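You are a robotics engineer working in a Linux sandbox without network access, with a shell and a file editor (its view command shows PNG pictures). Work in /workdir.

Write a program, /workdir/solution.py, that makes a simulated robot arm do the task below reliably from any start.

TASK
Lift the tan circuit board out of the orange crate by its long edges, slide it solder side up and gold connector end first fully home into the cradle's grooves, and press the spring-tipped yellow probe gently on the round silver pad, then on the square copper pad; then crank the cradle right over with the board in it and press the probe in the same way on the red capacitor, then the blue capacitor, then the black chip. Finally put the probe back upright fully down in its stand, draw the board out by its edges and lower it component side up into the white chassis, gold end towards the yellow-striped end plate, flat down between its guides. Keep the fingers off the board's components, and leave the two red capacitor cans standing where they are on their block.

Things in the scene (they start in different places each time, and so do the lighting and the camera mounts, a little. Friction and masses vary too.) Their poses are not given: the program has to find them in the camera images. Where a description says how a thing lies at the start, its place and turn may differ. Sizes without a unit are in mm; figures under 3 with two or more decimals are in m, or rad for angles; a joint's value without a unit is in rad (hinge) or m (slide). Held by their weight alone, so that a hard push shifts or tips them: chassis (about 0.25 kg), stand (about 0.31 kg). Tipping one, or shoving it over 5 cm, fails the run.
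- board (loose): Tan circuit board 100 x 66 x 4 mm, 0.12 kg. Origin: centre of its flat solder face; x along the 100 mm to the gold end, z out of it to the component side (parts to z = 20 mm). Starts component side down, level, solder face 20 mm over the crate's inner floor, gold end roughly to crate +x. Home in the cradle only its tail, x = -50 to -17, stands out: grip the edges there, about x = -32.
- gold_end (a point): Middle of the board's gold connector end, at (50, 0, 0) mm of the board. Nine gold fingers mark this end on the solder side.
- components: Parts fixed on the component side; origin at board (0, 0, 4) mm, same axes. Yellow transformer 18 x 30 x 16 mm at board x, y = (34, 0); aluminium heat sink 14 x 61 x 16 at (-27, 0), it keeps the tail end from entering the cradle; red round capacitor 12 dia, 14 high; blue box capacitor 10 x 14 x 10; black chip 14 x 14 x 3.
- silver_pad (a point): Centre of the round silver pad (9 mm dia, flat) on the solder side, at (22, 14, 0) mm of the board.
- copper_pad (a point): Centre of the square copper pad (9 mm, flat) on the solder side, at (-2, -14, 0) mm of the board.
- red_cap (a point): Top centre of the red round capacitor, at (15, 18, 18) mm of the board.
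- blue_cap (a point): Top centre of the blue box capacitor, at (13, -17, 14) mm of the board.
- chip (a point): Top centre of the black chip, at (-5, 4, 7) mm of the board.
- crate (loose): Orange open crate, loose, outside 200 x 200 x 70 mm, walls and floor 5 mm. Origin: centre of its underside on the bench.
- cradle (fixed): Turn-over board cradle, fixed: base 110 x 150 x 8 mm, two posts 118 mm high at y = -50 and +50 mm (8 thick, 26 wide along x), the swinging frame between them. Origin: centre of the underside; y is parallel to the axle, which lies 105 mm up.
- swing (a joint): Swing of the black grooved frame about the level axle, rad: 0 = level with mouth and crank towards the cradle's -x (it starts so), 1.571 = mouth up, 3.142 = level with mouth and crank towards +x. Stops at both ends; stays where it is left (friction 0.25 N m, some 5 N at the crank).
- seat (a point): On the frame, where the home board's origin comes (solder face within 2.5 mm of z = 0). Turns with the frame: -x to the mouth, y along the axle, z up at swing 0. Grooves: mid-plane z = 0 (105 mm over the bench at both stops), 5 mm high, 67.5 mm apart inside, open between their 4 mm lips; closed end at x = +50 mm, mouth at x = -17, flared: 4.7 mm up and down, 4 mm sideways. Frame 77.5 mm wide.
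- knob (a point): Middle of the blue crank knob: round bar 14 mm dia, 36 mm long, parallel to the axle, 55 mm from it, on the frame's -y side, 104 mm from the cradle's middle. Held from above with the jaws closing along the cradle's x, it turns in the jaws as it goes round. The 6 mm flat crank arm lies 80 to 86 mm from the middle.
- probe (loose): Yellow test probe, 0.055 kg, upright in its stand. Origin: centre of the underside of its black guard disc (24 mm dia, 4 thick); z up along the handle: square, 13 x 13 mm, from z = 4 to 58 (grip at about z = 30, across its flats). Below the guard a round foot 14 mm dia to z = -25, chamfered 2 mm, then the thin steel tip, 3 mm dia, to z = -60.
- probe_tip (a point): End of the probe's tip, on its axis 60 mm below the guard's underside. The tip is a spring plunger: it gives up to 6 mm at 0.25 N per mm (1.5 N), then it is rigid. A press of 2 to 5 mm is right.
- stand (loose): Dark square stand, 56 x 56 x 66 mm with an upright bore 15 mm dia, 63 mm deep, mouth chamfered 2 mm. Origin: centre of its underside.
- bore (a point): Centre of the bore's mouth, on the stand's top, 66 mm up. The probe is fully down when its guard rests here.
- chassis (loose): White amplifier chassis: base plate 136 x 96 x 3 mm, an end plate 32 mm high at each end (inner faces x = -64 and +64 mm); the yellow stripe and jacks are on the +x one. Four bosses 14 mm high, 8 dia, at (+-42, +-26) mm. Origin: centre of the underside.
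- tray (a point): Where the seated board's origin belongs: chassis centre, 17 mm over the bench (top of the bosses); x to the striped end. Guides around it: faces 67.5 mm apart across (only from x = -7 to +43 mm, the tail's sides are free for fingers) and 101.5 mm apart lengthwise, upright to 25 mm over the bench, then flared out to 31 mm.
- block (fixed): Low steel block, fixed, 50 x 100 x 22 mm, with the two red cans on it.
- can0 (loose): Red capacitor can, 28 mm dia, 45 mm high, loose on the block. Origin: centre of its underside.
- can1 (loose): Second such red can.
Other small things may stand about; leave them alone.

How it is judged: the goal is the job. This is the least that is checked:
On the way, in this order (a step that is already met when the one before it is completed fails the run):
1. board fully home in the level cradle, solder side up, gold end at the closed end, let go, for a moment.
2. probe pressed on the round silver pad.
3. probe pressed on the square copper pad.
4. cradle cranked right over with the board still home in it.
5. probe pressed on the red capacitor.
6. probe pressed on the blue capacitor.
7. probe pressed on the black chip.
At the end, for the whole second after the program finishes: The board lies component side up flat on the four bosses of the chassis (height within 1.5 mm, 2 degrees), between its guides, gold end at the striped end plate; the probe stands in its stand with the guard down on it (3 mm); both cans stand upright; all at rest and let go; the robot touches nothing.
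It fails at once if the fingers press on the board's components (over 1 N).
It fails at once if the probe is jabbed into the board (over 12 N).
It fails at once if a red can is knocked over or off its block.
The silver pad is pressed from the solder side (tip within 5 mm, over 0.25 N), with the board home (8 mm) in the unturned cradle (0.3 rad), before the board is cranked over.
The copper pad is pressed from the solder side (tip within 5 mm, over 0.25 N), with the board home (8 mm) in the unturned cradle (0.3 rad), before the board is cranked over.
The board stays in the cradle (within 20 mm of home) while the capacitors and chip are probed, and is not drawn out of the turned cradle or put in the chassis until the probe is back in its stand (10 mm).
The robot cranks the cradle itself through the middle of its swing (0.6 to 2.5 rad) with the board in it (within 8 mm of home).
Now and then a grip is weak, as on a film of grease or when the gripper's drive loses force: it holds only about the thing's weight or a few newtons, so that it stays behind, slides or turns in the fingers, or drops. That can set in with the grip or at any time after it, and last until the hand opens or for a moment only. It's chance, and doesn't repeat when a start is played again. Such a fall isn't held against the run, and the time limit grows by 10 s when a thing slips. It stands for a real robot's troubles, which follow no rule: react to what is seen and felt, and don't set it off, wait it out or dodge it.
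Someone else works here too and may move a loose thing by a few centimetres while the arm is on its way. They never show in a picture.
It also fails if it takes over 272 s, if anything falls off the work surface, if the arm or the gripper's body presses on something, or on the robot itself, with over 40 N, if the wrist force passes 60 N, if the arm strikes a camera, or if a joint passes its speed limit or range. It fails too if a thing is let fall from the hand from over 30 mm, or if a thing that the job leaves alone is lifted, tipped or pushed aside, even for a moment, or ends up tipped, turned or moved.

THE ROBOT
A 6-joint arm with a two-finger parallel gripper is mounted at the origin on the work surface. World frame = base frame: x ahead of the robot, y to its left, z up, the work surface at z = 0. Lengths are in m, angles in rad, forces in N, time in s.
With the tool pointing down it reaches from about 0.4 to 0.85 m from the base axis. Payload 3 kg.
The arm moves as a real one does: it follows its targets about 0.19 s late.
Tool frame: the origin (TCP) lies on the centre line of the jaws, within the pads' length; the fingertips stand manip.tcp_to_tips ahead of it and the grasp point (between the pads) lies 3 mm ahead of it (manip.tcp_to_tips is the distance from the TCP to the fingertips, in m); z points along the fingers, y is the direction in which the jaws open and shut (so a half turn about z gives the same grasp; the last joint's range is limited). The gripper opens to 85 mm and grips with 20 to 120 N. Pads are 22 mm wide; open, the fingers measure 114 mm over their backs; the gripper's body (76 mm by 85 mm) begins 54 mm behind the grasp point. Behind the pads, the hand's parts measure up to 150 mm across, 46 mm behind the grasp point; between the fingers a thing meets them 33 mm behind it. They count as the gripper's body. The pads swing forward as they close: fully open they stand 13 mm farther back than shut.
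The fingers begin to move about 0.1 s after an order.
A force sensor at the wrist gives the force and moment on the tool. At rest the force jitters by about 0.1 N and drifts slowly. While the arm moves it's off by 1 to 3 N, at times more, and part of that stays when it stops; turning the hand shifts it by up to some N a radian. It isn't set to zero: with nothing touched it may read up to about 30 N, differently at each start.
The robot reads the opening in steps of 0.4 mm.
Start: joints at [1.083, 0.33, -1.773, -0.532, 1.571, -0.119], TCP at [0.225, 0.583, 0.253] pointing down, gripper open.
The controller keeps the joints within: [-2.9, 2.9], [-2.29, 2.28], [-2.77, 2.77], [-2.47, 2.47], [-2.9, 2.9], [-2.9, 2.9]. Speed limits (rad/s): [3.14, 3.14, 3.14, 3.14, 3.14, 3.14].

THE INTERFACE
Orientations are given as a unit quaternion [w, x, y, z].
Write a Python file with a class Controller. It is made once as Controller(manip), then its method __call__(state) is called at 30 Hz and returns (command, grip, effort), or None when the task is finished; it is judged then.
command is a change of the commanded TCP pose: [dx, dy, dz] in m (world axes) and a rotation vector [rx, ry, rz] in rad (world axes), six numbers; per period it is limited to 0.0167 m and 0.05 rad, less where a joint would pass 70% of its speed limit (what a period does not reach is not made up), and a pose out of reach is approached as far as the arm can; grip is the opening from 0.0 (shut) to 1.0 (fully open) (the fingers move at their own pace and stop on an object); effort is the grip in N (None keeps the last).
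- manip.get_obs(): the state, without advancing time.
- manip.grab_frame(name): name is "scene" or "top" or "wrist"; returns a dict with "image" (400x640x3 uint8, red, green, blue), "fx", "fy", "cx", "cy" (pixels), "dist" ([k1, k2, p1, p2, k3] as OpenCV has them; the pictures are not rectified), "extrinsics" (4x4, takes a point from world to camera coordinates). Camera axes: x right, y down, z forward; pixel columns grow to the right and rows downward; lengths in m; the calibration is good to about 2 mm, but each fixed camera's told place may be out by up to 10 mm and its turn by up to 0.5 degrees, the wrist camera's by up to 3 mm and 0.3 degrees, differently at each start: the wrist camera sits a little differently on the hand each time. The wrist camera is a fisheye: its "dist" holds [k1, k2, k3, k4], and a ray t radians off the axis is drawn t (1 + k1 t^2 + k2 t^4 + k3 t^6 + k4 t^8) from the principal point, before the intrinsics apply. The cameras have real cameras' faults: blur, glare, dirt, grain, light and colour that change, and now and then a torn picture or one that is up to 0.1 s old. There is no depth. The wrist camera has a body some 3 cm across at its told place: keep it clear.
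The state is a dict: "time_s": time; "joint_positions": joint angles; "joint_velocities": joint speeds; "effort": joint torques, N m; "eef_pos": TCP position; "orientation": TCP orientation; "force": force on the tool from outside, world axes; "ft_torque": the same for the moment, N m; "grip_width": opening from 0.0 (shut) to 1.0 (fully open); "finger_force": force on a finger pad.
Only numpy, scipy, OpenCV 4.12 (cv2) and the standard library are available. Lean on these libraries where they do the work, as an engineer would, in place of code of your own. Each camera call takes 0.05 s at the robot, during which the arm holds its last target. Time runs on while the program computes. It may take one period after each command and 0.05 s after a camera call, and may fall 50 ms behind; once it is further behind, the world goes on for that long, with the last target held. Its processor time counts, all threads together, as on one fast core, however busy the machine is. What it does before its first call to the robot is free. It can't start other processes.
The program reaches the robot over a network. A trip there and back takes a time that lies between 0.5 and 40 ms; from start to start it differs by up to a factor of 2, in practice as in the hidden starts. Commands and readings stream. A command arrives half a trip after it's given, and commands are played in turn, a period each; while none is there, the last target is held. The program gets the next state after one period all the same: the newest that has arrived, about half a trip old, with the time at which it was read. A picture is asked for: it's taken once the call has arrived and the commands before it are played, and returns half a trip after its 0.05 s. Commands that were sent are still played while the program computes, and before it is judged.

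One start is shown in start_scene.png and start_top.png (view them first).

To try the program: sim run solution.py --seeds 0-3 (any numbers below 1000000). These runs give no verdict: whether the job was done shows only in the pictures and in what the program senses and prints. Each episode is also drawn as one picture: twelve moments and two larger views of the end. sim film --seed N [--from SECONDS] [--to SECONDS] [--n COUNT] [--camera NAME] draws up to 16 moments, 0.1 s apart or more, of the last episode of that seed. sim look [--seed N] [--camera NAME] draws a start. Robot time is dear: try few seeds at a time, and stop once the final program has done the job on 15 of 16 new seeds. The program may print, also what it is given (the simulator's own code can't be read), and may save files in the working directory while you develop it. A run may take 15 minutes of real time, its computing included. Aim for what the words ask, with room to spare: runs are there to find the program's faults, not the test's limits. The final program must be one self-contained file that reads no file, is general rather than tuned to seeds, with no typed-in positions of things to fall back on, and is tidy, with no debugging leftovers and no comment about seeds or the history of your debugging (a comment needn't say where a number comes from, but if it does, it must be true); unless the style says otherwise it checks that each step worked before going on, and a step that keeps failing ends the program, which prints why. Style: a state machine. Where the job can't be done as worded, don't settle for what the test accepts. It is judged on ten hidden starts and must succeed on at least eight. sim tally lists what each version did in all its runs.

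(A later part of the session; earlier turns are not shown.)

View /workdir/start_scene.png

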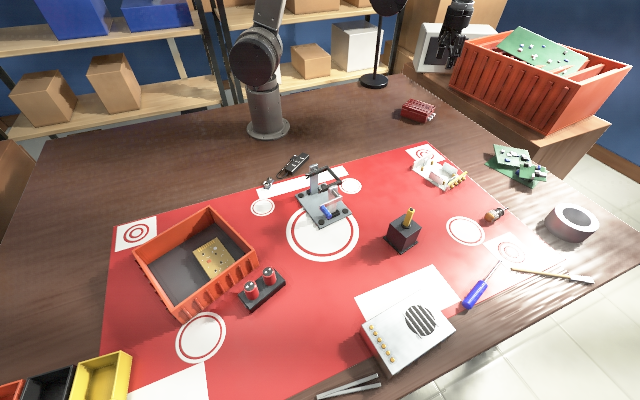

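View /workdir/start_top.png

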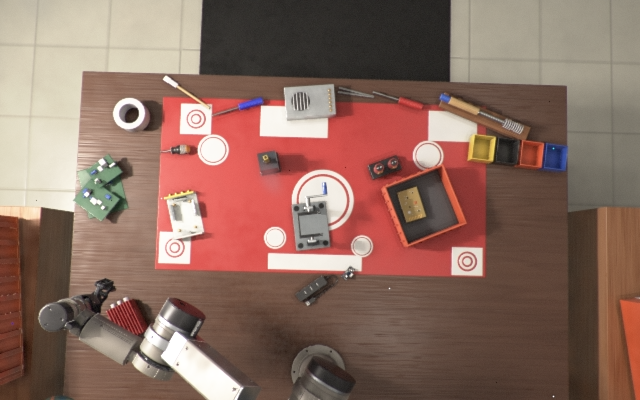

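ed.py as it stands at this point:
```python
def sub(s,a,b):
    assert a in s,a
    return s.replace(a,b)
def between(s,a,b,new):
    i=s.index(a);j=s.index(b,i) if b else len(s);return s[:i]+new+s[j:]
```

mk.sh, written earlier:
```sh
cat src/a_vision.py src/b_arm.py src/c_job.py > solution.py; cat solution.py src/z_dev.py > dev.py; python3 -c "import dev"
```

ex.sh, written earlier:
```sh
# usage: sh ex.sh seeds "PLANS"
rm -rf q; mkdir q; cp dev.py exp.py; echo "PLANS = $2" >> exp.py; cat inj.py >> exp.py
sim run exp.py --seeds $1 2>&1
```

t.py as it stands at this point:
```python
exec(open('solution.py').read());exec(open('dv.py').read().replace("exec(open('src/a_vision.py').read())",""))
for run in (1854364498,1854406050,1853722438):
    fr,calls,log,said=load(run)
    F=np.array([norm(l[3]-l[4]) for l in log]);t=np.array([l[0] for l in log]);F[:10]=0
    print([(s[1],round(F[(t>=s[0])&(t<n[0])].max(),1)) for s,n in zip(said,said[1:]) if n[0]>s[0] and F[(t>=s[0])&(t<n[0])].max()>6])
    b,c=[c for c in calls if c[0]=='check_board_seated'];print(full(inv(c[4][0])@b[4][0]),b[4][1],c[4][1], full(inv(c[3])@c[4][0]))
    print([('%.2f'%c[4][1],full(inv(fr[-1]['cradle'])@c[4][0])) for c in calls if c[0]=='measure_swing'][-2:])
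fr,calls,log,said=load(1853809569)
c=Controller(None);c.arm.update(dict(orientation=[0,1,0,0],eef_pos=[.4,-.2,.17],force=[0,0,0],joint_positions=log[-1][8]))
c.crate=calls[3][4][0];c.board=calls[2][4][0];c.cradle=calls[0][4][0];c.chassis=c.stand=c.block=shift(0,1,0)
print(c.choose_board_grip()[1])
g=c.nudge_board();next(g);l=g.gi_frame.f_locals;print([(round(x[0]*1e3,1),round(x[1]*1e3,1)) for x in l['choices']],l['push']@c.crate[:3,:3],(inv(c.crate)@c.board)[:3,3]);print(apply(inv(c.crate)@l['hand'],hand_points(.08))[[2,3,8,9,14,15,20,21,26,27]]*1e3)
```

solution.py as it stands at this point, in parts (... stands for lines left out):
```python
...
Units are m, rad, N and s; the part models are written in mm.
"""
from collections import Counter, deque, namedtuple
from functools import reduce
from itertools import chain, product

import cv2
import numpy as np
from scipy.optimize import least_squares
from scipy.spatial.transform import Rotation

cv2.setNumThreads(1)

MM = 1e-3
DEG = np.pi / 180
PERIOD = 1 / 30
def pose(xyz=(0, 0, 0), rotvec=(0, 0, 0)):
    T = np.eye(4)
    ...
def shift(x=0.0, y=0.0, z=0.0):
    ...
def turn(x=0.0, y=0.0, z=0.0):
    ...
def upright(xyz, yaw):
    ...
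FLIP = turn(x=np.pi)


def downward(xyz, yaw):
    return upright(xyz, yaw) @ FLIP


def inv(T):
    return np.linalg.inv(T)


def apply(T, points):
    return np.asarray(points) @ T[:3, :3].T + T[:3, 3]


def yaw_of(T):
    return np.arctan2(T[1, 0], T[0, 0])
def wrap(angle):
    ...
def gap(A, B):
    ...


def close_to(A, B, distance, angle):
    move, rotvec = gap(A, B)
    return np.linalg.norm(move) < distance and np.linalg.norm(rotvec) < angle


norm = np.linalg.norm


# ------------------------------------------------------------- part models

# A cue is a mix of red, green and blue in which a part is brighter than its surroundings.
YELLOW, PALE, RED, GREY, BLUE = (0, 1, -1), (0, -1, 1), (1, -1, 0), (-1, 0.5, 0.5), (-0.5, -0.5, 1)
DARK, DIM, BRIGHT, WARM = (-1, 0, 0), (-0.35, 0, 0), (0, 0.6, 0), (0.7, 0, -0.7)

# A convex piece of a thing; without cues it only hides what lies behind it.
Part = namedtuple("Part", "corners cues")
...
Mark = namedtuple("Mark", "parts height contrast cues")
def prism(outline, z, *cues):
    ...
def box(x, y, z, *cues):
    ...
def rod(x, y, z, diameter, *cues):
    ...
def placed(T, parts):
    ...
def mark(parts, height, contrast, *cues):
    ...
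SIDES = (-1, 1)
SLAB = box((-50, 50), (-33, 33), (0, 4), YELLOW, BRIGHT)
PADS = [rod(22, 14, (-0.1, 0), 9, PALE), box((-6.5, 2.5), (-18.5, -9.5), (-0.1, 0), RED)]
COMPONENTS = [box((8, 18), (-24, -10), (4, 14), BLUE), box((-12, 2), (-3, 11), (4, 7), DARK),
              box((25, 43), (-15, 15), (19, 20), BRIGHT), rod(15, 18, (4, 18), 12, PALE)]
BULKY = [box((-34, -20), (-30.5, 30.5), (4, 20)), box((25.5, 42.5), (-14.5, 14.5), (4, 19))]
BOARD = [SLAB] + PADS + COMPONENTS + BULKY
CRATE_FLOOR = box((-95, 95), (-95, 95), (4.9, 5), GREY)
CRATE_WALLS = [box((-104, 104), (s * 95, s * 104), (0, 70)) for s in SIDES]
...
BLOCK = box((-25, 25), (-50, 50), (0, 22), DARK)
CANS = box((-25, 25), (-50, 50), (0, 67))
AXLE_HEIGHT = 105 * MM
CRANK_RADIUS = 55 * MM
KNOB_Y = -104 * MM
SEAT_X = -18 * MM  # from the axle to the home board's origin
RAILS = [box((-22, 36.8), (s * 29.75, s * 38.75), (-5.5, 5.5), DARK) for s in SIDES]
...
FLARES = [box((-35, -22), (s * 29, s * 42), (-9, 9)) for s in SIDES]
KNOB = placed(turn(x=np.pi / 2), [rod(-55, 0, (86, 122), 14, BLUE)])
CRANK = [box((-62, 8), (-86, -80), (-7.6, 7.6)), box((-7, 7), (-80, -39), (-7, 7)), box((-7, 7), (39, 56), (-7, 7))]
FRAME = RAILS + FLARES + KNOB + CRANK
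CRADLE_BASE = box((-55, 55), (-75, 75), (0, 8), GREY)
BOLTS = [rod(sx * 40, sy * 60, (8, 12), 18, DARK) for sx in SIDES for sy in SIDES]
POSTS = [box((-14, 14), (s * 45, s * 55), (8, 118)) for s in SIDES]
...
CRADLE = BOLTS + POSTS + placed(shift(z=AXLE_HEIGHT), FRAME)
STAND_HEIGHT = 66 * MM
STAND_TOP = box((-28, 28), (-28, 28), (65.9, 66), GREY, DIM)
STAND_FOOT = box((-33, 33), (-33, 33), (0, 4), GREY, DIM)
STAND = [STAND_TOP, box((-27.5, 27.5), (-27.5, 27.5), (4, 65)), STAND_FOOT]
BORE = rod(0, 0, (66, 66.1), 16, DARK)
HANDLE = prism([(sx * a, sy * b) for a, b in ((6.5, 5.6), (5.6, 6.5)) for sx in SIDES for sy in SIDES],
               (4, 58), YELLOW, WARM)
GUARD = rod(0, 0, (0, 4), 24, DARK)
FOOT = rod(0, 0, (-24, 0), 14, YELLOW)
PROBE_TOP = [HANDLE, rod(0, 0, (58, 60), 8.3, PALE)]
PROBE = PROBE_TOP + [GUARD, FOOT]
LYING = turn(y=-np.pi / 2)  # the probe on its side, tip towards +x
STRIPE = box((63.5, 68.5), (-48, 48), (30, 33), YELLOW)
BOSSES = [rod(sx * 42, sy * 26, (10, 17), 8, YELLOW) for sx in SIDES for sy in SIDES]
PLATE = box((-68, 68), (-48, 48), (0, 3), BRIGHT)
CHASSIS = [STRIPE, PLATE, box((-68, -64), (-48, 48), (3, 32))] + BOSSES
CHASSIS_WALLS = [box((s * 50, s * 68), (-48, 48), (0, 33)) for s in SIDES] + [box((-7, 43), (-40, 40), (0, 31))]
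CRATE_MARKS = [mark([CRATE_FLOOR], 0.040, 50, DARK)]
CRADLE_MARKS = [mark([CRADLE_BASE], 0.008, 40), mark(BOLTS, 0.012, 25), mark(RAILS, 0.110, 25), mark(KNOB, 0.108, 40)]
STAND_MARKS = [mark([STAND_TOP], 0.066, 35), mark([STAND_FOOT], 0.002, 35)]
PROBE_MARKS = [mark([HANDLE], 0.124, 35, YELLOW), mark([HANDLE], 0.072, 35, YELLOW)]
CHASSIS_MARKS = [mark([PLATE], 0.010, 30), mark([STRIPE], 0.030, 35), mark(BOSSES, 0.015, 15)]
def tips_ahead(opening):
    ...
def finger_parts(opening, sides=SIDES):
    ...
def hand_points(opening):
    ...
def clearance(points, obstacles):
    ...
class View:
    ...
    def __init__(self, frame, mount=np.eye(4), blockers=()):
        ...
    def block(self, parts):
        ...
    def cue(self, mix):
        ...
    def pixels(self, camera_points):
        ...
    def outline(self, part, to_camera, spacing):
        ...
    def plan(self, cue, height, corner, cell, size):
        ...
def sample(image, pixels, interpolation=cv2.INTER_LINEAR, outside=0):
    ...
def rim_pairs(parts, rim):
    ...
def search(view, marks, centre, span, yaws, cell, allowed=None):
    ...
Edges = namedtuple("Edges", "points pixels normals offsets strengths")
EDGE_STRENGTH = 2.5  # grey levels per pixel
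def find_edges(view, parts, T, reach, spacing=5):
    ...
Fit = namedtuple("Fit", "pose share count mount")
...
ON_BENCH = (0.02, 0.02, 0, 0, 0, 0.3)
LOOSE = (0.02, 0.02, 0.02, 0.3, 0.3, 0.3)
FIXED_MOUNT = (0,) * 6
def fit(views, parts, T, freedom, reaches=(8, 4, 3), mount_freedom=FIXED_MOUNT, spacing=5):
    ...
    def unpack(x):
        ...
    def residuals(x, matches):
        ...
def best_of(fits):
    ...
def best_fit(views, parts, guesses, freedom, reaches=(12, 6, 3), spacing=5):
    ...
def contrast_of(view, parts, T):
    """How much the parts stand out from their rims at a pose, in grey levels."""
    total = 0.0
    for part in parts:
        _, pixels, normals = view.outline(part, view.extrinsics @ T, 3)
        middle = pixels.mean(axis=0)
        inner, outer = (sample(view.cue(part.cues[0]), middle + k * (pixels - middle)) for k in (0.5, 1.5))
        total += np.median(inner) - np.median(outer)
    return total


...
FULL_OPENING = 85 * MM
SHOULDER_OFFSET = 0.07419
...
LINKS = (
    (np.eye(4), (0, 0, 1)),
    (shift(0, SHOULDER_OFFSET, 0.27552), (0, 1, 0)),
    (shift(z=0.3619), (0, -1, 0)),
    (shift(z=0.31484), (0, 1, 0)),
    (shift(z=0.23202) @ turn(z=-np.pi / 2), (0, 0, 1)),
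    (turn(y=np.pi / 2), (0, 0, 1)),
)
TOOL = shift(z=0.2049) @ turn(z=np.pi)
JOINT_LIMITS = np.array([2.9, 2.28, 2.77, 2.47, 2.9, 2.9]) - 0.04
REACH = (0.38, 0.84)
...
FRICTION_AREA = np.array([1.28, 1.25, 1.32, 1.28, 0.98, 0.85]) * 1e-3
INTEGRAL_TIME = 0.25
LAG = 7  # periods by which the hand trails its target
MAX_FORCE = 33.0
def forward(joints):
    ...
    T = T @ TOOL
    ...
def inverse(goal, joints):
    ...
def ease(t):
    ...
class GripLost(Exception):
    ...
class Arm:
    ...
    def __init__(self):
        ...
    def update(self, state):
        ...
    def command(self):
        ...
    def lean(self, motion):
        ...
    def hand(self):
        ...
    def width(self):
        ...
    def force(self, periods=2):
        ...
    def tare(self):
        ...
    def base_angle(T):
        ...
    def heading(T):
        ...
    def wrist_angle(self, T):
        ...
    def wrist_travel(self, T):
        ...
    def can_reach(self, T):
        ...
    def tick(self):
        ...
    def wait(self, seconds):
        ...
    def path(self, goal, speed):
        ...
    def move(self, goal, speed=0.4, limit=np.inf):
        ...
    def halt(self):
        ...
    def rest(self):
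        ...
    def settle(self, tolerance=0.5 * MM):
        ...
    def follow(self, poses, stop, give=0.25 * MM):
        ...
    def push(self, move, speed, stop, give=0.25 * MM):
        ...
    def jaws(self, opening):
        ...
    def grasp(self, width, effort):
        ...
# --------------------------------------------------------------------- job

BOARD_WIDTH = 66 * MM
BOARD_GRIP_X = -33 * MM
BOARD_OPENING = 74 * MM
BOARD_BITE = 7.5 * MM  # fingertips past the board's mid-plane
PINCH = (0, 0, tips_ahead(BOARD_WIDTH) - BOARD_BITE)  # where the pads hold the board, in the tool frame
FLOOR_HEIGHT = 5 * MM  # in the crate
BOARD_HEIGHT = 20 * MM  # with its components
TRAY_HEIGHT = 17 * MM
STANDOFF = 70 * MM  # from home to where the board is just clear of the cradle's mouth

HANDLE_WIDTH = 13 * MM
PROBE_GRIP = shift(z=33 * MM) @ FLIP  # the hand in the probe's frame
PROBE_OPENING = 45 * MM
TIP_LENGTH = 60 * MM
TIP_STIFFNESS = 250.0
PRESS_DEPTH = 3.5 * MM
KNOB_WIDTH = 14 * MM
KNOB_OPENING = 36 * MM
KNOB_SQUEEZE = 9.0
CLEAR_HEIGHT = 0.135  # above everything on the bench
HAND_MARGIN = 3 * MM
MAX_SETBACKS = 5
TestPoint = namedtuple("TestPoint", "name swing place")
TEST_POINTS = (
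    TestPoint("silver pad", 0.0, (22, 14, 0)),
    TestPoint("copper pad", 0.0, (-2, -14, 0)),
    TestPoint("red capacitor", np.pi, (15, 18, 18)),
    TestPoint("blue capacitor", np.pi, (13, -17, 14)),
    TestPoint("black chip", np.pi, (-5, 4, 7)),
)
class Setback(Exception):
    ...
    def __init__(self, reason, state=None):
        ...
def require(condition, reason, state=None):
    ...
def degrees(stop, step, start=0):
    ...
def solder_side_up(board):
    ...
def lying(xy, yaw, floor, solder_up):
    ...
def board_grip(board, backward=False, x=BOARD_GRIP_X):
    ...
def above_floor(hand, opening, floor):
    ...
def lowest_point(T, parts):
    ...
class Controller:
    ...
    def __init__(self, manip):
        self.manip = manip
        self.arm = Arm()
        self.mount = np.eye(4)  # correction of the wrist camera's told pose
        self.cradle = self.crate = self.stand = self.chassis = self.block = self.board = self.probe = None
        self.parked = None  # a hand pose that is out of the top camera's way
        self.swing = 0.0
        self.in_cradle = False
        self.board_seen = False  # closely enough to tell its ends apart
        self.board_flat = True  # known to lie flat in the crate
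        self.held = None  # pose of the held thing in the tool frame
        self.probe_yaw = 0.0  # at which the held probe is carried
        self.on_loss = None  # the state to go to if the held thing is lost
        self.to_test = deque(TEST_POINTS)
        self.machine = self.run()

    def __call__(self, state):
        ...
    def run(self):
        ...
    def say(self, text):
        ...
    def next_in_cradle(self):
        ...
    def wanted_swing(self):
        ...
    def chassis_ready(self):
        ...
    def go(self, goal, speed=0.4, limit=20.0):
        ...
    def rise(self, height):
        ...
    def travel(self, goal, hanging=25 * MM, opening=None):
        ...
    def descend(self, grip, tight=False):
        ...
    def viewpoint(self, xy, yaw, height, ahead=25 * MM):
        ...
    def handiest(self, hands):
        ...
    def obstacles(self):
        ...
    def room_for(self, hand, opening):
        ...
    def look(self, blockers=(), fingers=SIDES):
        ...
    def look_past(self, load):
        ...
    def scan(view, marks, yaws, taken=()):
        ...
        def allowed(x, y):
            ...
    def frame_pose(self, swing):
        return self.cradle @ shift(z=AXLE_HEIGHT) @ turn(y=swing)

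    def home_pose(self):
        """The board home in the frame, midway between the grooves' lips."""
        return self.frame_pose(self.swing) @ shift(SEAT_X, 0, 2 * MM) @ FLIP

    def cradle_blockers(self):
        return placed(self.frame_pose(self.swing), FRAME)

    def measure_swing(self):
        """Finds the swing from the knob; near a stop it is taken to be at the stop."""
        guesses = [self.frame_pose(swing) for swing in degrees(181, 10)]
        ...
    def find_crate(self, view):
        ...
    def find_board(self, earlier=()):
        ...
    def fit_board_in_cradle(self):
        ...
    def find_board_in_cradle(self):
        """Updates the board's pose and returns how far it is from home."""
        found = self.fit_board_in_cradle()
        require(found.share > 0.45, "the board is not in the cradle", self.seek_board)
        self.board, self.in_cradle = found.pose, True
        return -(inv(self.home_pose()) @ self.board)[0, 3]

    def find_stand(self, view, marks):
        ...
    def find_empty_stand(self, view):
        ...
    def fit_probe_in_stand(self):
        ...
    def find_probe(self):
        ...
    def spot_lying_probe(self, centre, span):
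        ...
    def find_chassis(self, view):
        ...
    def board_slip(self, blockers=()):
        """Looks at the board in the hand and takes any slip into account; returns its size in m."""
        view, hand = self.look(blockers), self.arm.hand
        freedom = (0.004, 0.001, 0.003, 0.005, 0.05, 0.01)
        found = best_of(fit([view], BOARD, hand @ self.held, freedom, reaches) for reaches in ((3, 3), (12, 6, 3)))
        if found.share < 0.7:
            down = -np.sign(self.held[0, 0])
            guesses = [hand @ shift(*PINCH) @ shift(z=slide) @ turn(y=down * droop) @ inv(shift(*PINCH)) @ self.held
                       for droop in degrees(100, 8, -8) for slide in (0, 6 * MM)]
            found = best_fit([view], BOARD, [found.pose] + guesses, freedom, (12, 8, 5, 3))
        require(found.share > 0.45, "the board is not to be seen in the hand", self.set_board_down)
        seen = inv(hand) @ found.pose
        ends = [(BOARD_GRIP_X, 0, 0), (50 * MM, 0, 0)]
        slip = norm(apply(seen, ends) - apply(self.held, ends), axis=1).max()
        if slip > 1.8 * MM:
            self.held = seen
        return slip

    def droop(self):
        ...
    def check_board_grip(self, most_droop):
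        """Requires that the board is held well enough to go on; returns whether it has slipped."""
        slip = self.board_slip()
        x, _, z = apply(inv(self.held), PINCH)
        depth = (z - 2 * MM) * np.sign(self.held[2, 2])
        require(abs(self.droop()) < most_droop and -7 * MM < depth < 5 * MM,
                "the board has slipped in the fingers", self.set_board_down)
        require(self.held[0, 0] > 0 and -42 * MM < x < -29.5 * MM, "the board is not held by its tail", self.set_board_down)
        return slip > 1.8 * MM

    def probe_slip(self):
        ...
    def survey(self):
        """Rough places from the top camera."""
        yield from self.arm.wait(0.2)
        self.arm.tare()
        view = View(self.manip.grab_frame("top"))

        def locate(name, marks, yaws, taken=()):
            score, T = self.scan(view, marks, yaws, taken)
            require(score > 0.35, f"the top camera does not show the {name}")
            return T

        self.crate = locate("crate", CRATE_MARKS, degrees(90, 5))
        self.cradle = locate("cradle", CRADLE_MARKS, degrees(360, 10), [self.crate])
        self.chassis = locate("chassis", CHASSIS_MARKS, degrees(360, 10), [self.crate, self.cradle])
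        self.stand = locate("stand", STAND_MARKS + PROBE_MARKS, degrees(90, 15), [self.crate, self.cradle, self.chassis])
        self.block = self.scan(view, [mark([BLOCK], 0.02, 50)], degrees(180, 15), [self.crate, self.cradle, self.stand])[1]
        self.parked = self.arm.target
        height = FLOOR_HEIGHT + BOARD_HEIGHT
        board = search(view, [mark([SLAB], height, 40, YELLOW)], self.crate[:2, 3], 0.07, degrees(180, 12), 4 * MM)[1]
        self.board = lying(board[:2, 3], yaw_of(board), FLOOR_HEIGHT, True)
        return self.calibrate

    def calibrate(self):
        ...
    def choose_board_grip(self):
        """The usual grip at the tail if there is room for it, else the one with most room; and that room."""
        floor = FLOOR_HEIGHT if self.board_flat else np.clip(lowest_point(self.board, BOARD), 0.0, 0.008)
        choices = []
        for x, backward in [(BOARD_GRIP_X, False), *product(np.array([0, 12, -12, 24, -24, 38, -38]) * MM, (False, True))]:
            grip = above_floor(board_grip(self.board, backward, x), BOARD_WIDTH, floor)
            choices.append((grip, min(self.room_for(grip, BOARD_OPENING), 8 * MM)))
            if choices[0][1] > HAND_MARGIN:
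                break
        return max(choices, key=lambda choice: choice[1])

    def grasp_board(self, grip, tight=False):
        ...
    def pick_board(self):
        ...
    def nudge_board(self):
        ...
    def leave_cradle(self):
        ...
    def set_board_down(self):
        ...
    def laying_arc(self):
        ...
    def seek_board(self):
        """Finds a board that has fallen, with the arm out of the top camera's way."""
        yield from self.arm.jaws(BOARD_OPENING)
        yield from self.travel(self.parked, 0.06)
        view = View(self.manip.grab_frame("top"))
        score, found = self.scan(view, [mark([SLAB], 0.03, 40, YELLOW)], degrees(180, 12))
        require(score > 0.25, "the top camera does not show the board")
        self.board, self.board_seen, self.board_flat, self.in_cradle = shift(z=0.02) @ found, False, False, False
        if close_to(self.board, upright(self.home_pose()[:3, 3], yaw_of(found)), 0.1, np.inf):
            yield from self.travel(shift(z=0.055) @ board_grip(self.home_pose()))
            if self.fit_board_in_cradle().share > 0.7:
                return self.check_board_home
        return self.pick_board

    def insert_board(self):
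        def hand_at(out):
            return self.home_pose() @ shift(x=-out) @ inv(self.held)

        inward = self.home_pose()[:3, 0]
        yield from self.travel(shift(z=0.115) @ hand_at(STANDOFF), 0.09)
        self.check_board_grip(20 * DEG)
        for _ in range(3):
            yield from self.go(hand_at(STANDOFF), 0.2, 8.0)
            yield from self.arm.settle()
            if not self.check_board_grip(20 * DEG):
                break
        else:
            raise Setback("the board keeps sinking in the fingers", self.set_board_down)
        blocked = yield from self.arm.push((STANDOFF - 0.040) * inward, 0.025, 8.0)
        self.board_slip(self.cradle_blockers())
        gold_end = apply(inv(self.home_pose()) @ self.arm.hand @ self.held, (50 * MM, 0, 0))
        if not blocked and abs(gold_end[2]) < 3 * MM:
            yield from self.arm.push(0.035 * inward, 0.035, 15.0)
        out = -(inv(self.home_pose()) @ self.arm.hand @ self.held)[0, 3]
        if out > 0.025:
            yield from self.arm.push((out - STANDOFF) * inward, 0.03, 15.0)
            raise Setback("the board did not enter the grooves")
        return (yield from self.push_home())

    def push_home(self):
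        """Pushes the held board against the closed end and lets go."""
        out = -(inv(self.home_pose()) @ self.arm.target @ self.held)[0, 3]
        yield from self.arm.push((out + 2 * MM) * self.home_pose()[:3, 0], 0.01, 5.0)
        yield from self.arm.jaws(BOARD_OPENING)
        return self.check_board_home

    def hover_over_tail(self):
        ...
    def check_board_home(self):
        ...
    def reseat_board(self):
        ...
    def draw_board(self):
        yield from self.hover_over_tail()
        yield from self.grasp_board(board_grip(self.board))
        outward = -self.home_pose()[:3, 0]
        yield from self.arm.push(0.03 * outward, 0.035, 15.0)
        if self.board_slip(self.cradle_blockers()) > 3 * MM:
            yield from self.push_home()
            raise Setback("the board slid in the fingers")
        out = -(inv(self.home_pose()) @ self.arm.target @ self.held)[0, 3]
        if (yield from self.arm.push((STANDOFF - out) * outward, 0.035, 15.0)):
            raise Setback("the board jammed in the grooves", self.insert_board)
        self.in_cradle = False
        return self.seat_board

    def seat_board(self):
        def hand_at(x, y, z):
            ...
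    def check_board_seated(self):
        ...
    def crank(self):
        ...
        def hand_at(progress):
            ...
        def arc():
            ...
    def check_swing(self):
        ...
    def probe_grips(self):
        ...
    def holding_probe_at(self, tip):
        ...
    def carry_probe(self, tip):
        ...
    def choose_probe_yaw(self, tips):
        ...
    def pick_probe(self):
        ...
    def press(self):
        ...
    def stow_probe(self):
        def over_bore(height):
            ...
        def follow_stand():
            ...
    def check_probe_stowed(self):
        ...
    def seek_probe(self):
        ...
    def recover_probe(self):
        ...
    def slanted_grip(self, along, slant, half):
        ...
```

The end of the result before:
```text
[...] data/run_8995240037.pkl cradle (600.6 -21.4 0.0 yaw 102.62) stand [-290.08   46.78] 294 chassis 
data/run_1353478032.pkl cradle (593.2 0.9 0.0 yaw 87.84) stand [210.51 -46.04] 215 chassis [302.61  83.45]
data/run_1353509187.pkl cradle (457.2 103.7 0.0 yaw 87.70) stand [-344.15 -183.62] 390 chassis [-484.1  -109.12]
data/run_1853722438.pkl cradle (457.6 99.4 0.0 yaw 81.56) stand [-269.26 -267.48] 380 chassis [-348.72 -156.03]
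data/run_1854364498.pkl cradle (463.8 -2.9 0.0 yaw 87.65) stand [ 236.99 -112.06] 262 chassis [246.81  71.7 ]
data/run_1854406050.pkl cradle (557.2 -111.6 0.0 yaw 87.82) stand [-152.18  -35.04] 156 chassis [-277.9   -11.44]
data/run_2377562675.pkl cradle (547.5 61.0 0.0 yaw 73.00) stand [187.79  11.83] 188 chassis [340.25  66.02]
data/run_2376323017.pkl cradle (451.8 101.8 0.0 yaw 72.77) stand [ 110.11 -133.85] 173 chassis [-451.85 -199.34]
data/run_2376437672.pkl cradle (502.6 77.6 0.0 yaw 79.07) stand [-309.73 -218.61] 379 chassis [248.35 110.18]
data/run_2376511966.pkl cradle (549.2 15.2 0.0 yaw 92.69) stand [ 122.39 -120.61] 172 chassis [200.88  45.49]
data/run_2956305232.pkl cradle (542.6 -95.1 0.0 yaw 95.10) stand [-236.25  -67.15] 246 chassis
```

```bash
cd /workdir && python - <<'E'
import re,ast
s=open('solution.py').read()
t=ast.parse(s)
names=set()
for n in ast.walk(t):
    if isinstance(n,(ast.FunctionDef,ast.ClassDef)): names.add(n.name)
    if isinstance(n,ast.Name) and isinstance(n.ctx,ast.Store): names.add(n.id)
    if isinstance(n,ast.Attribute) and isinstance(n.ctx,ast.Store): names.add(n.attr)
    if isinstance(n,ast.arg): names.add(n.arg)
print([n for n in names if len(re.findall(r'\b'+n+r'\b',s))<2])
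for f in ast.walk(t):
    if isinstance(f,ast.FunctionDef):
        st={n.id for n in ast.walk(f) if isinstance(n,ast.Name) and isinstance(n.ctx,ast.Store)}|{a.arg for a in f.args.args}
        ld={n.id for n in ast.walk(f) if isinstance(n,ast.Name) and isinstance(n.ctx,ast.Load)}
        if st-ld-{'_','self'}: print(f.name,st-ld-{'_','self'})
for i,l in enumerate(s.split('\n'),1):
    if len(l)>120: print(i,len(l),l)
E
python -m pyflakes solution.py 2>&1 | head
```

```text
['Controller', '__call__']
contrast_of {'normals'}
923 123         (score, rough), height = max(((search(view, [mark([SLAB], h, 40)], known[:2, 3], 0.07, degrees(180, 6), 2 * MM), h)
1024 124         require(self.held[0, 0] > 0 and -42 * MM < x < -29.5 * MM, "the board is not held by its tail", self.set_board_down)
1062 121         self.stand = locate("stand", STAND_MARKS + PROBE_MARKS, degrees(90, 15), [self.crate, self.cradle, self.chassis])
1063 123         self.block = self.scan(view, [mark([BLOCK], 0.02, 50)], degrees(180, 15), [self.crate, self.cradle, self.stand])[1]
1091 123         for x, backward in [(BOARD_GRIP_X, False), *product(np.array([0, 12, -12, 24, -24, 38, -38]) * MM, (False, True))]:
1108 124         yield from self.travel(self.viewpoint(self.board[:2, 3], yaw, 0.17 + 0.5 * self.board[2, 3]), opening=BOARD_OPENING)
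1115 125         require(room > HAND_MARGIN or not solder_side_up(self.board), "the board lies too close to a wall", self.nudge_board)
1286 122         require(bosses.share > 0.3 and close_to(bosses.pose, self.chassis, 3 * MM, 2 * DEG), "the chassis has been moved")
1484 123         require(self.spot_lying_probe(self.probe[:2, 3], 0.09), "the probe is not where it seemed to lie", self.seek_probe)
1486 125         guesses = [shift(*(sight * (height * MM - self.probe[2, 3]) / sight[2])) @ self.probe for height in range(8, 136, 7)]
1504 124         """A grip on the lying probe's handle, the fingers slanting towards its tip and their corners just off the floor."""
```

```bash
cd /workdir && cat > sh.py <<'E'
exec(open('dv.py').read())
from collections import defaultdict
D=defaultdict(list)
for id in sys.argv[1:]:
    fr,calls,log,said=load(id); best={}
    for c in calls:
        st=[s for t,s in said if t<=fr[c[1][0]]['t']-0.01 and ':' not in s and ' ' not in s]
        k=(st[-1] if st else '',c[0],len(c[2]),c[1][0]); best[k]=max(best.get(k,0),c[4][1])
    for k,v in best.items(): D[k[:3]].append(v)
for k,v in sorted(D.items()): print(k,len(v),np.sort(v)[:6],'med %.2f'%np.median(v))
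E
python sh.py 2377562675 2376437672 2376323017 2376511966 2956003095 2956250310 2956403504 2956305232 1853722438 1854406050 2763056057 2762473702
```

```text
('calibrate', 'calibrate', 17) 12 [0.9  0.93 0.94 0.94 0.94 0.94] med 0.95
('check_board_home', 'fit_board_in_cradle', 9) 25 [0.84 0.87 0.88 0.89 0.9  0.91] med 0.97
('check_board_seated', 'check_board_seated', 7) 9 [0.97 0.97 0.98 0.98 0.98 0.98] med 0.98
('check_board_seated', 'check_board_seated', 9) 9 [0.71 0.74 0.75 0.76 0.81 0.82] med 0.81
('check_probe_stowed', 'fit_probe_in_stand', 2) 13 [0.84 0.92 0.93 0.93 0.94 0.96] med 0.97
('check_probe_stowed', 'fit_probe_in_stand', 4) 13 [0.96 0.97 0.98 0.98 0.98 0.98] med 0.98
('check_swing', 'measure_swing', 4) 14 [0.96 0.98 1.   1.   1.   1.  ] med 1.00
('crank', 'crank', 1) 14 [0.85 0.9  0.93 0.94 0.96 0.96] med 0.97
('draw_board', 'board_slip', 9) 11 [0.83 0.83 0.83 0.85 0.87 0.87] med 0.87
('draw_board', 'fit_board_in_cradle', 9) 11 [0.85 0.88 0.88 0.88 0.91 0.91] med 0.91
('insert_board', 'board_slip', 9) 43 [0.93 0.93 0.95 0.96 0.96 0.96] med 0.98
('pick_board', 'board_slip', 9) 21 [0.89 0.97 0.97 0.97 0.97 0.97] med 0.99
('pick_board', 'find_board', 1) 47 [0.96 0.96 0.99 0.99 0.99 1.  ] med 1.00
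('pick_board', 'find_board', 9) 47 [0.96 0.97 0.97 0.97 0.97 0.97] med 0.98
('pick_board', 'find_crate', 1) 21 [0.94 0.95 0.95 0.95 0.95 0.95] med 0.97
('pick_probe', 'fit_probe_in_stand', 2) 30 [0.84 0.86 0.9  0.91 0.91 0.93] med 1.00
('pick_probe', 'fit_probe_in_stand', 4) 30 [0.89 0.95 0.96 0.96 0.96 0.97] med 0.98
('pick_probe', 'probe_slip', 4) 15 [0.61 0.65 0.67 0.72 0.74 0.75] med 0.75
('press', 'probe_slip', 4) 32 [0.6  0.61 0.64 0.65 0.66 0.67] med 0.74
('seat_board', 'board_slip', 9) 18 [0.78 0.83 0.83 0.85 0.85 0.85] med 0.88
('seat_board', 'find_chassis', 7) 18 [0.82 0.84 0.86 0.87 0.88 0.88] med 0.91
('seat_board', 'seat_board', 4) 9 [0.86 0.87 0.88 0.89 0.9  0.9 ] med 0.90
('seat_board', 'seat_board', 7) 9 [0.85 0.86 0.87 0.89 0.89 0.9 ] med 0.89
('set_board_down', 'board_slip', 9) 2 [1. 1.] med 1.00
('stow_probe', 'find_empty_stand', 4) 26 [0.86 0.88 0.89 0.9  0.9  0.9 ] med 0.93
('stow_probe', 'probe_slip', 4) 26 [0.63 0.64 0.69 0.71 0.72 0.72] med 0.79
```

```bash
cd /workdir && python - <<'E'
from ed import *
s=open('src/a_vision.py').read()
s=sub(s,"_, pixels, normals = view.outline(part, view.extrinsics @ T, 3)","pixels = view.outline(part, view.extrinsics @ T, 3)[1]")
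s=sub(s,"\n\nnorm = np.linalg.norm\n","")
s=sub(s,"import numpy as np\n","import numpy as np\nfrom numpy.linalg import inv, norm\n")
s=sub(s,"def inv(T):\n    return np.linalg.inv(T)\n\n\n","")
s=sub(s,"np.linalg.norm(move) < distance and np.linalg.norm(rotvec) < angle","norm(move) < distance and norm(rotvec) < angle")
open('src/a_vision.py','w').write(s)

s=open('src/c_job.py').read()
s=sub(s,"""        (score, rough), height = max(((search(view, [mark([SLAB], h, 40)], known[:2, 3], 0.07, degrees(180, 6), 2 * MM), h)
                                      for h in heights), key=lambda found: found[0][0])
""","""        results = [(*search(view, [mark([SLAB], height, 40)], known[:2, 3], 0.07, degrees(180, 6), 2 * MM), height)
                   for height in heights]
        score, rough, height = max(results, key=lambda result: result[0])
""")
s=sub(s,'''takes any slip into account; returns its size in m."""''','''takes any slip into account; returns its size (inf if unseen)."""''')
s=sub(s,"""        require(found.share > 0.45, "the board is not to be seen in the hand", self.set_board_down)
""","""        if found.share < 0.45:
            return np.inf
""")
s=sub(s,"""        if slip > 1.8 * MM:
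            self.held = seen""","""        if slip > BOARD_SLIP:
            self.held = seen""")
s=sub(s,"""        require(abs(self.droop()) < most_droop and -7 * MM < depth < 5 * MM,
                "the board has slipped in the fingers", self.set_board_down)
        require(self.held[0, 0] > 0 and -42 * MM < x < -29.5 * MM, "the board is not held by its tail", self.set_board_down)
        return slip > 1.8 * MM
""","""        require(slip < np.inf and abs(self.droop()) < most_droop and -7 * MM < depth < 5 * MM,
                "the board has slipped in the fingers", self.set_board_down)
        require(self.held[0, 0] > 0 and -42 * MM < x < -29.5 * MM,
                "the board is not held by its tail", self.set_board_down)
        return slip > BOARD_SLIP
""")
s=sub(s,"FLOOR_HEIGHT = 5 * MM  # in the crate\n","BOARD_SLIP = 1.8 * MM  # the least that the wrist camera tells from its own error\nFLOOR_HEIGHT = 5 * MM  # in the crate\n")
s=between(s,"        view = View(self.manip.grab_frame(\"top\"))\n\n        def locate","        self.parked = self.arm.target",'''        view, taken = View(self.manip.grab_frame("top")), []

        def locate(name, marks, yaws):
            score, T = self.scan(view, marks, yaws, taken)
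            require(score > 0.35, f"the top camera does not show the {name}")
            taken.append(T)
            return T

        self.crate = locate("crate", CRATE_MARKS, degrees(90, 5))
        self.cradle = locate("cradle", CRADLE_MARKS, degrees(360, 10))
        self.chassis = locate("chassis", CHASSIS_MARKS, degrees(360, 10))
        self.stand = locate("stand", STAND_MARKS + PROBE_MARKS, degrees(90, 15))
        self.block = self.scan(view, [mark([BLOCK], 0.02, 50)], degrees(180, 15), taken)[1]
''')
s=sub(s,"""        choices = []
        for x, backward in [(BOARD_GRIP_X, False), *product(np.array([0, 12, -12, 24, -24, 38, -38]) * MM, (False, True))]:
""","""        others = product(np.array([0, 12, -12, 24, -24, 38, -38]) * MM, (False, True))
        choices = []
        for x, backward in [(BOARD_GRIP_X, False), *others]:
""")
s=sub(s,"""        yield from self.travel(self.viewpoint(self.board[:2, 3], yaw, 0.17 + 0.5 * self.board[2, 3]), opening=BOARD_OPENING)
""","""        height = 0.17 + 0.5 * self.board[2, 3]
        yield from self.travel(self.viewpoint(self.board[:2, 3], yaw, height), opening=BOARD_OPENING)
""")
s=sub(s,"""        require(room > HAND_MARGIN or not solder_side_up(self.board), "the board lies too close to a wall", self.nudge_board)
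""","""        if solder_side_up(self.board):
            require(room > HAND_MARGIN, "the board lies too close to a wall", self.nudge_board)
""")
s=sub(s,"""        require(bosses.share > 0.3 and close_to(bosses.pose, self.chassis, 3 * MM, 2 * DEG), "the chassis has been moved")
""","""        require(bosses.share > 0.3 and close_to(bosses.pose, self.chassis, 3 * MM, 2 * DEG),
                "the chassis has been moved")
""")
s=sub(s,"""        require(self.spot_lying_probe(self.probe[:2, 3], 0.09), "the probe is not where it seemed to lie", self.seek_probe)
""","""        require(self.spot_lying_probe(self.probe[:2, 3], 0.09), "the probe does not lie there", self.seek_probe)
""")
s=sub(s,"""        guesses = [shift(*(sight * (height * MM - self.probe[2, 3]) / sight[2])) @ self.probe for height in range(8, 136, 7)]
""","""        guesses = [shift(*(sight * (height * MM - self.probe[2, 3]) / sight[2])) @ self.probe
                   for height in range(8, 136, 7)]
""")
s=sub(s,"A grip on the lying probe's handle, the fingers slanting towards its tip and their corners just off the floor.","A grip on the lying probe's handle, the fingers slanting towards its tip and just off the floor.")
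s=sub(s,"""    def cradle_blockers(self):""","""    def out_of_home(self, board):
        \"\"\"How far a board stands out of its home, along the grooves.\"\"\"
        return -(inv(self.home_pose()) @ board)[0, 3]

    def cradle_blockers(self):""")
s=sub(s,"return -(inv(self.home_pose()) @ self.board)[0, 3]","return self.out_of_home(self.board)")
s=sub(s,"out = -(inv(self.home_pose()) @ self.arm.hand @ self.held)[0, 3]","out = self.out_of_home(self.arm.hand @ self.held)")
s=between(s,"        yield from self.arm.push(0.03 * outward, 0.035, 15.0)","        self.in_cradle = False\n        return self.seat_board","""        jammed = yield from self.arm.push(0.03 * outward, 0.035, 15.0)
        if jammed or self.board_slip(self.cradle_blockers()) > 3 * MM:
            yield from self.push_home()
            raise Setback("the board did not come with the fingers")
        for _ in range(3):
            out = self.out_of_home(self.arm.target @ self.held)
            if (yield from self.arm.push((STANDOFF - out) * outward, 0.035, 15.0)):
                yield from self.push_home()
                raise Setback("the board jammed in the grooves")
            self.board_slip(self.cradle_blockers())
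            if self.out_of_home(self.arm.target @ self.held) > STANDOFF - 2 * MM:
                break
""")
s=sub(s,"out = -(inv(self.home_pose()) @ self.arm.target @ self.held)[0, 3]","out = self.out_of_home(self.arm.target @ self.held)")
open('src/c_job.py','w').write(s)
E
sh mk.sh; awk 'length>120' solution.py; sed -n 60,76p solution.py
sh ex.sh 15,16,17,18 "[('noprobe','draw_board',1,2.9,4,24,'seat_board',1),('noprobe','draw_board',1,3.9,4,8,'check_board_seated',1),(None,'press',1,1.9,6,9,'press',3),(None,'insert_board',1,0.4,0.9,5,'pick_probe',1)]"
```

```text
def wrap(angle):
    return (angle + np.pi) % (2 * np.pi) - np.pi


def gap(A, B):
    """World translation and rotation vector that take pose A to pose B."""
    return B[:3, 3] - A[:3, 3], Rotation.from_matrix(B[:3, :3] @ A[:3, :3].T).as_rotvec()


def close_to(A, B, distance, angle):
    move, rotvec = gap(A, B)
    return norm(move) < distance and norm(rotvec) < angle


# ------------------------------------------------------------- part models

# A cue is a mix of red, green and blue in which a part is brighter than its surroundings.
seed 15: ran (85.53 s, 3.21 s of it while the program computed)
  peaks (forces smoothed over 0.04 s; joint_speed as a share of its limit): {'wrist_N': 19.69, 'joint_speed': 0.47}
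  printed:
    PLAN ('noprobe', 'draw_board', 1, 2.9, 4, 24, 'seat_board', 1)
       0.0 s  survey
    data/run_3429599409
       0.2 s  calibrate
      10.7 s  pick_board
      20.1 s  insert_board
      28.9 s  check_board_home
      29.9 s  crank
      41.4 s  check_swing
      44.0 s  check_board_home
      46.7 s  draw_board
    INJECT 49.5833 [0.46 0.13 0.11]
      51.2 s  draw_board: the thing slipped out of the fingers
      51.2 s  seek_board
      59.3 s  check_board_home
      59.8 s  check_board_home: the board is 5.6 mm short of home
      59.8 s  reseat_board
      63.3 s  check_board_home
      64.4 s  check_board_home: the board is 5.0 mm short of home
      64.4 s  reseat_board
      68.2 s  check_board_home
      69.3 s  check_board_home: the board is 4.8 mm short of home
      69.3 s  reseat_board
      73.3 s  check_board_home
      74.4 s  check_board_home: the board is 4.6 mm short of home
      74.4 s  reseat_board
      78.2 s  check_board_home
      79.3 s  check_board_home: the board is 4.4 mm short of home
      79.3 s  reseat_board
      83.0 s  check_board_home
      84.2 s  check_board_home: the board is 4.3 mm short of home
      84.2 s  giving up, check_board_home keeps failing: the board is 4.3 mm short of home
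seed 16: ran (58.7 s, 1.12 s of it while the program computed)
  peaks (forces smoothed over 0.04 s; joint_speed as a share of its limit): {'wrist_N': 10.01, 'joint_speed': 0.52}; upsets: ['chassis was moved 20 mm at 21.8 s']
  printed:
    PLAN (None, 'press', 1, 1.9, 6, 9, 'press', 3)
       0.0 s  survey
    data/run_3430507020
       0.2 s  calibrate
      11.0 s  pick_board
      18.0 s  insert_board
      26.9 s  check_board_home
      28.0 s  pick_probe
      34.3 s  press
    INJECT 36.2333 [0.63 0.01 0.23]
      36.7 s  press: the probe has slipped in the fingers
      36.7 s  stow_probe
      45.1 s  check_probe_stowed
      46.2 s  pick_probe
      51.3 s  press
      57.4 s  pressed the silver pad by 3.2 mm
      57.4 s  press
seed 17: ran (33.58 s, 0.85 s of it while the program computed)
  peaks (forces smoothed over 0.04 s; joint_speed as a share of its limit): {'wrist_N': 8.93, 'joint_speed': 0.44}
  printed:
    PLAN (None, 'insert_board', 1, 0.4, 0.9, 5, 'pick_probe', 1)
       0.0 s  survey
    data/run_3431495783
       0.2 s  calibrate
      10.9 s  pick_board
      21.8 s  insert_board
    INJECT 22.1583 [ 0.49 -0.34  0.06]
      31.0 s  check_board_home
      32.1 s  pick_probe
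seed 18: ran (93.11 s, 3.37 s of it while the program computed)
  peaks (forces smoothed over 0.04 s; joint_speed as a share of its limit): {'wrist_N': 21.39, 'joint_speed': 0.58}; upsets: ['chassis was moved 35 mm at 25.8 s']
  printed:
    PLAN ('noprobe', 'draw_board', 1, 3.9, 4, 8, 'check_board_seated', 1)
       0.0 s  survey
    data/run_3430498964
       0.2 s  calibrate
      12.6 s  pick_board
      20.2 s  insert_board
      31.1 s  check_board_home
      32.2 s  crank
      44.6 s  check_swing
      47.3 s  check_board_home
      49.8 s  draw_board
    INJECT 53.725 [0.45 0.   0.11]
      57.8 s  seat_board
      64.2 s  seat_board: the board has slipped in the fingers
      64.2 s  set_board_down
      73.9 s  pick_board
      79.7 s  seat_board
      91.8 s  check_board_seated
seed 15 drawn, picture: /workdir/pics/film_45_15.png
seed 16 drawn, picture: /workdir/pics/film_45_16.png
seed 17 drawn, picture: /workdir/pics/film_45_17.png
seed 18 drawn, picture: /workdir/pics/film_45_18.png
4 run
```

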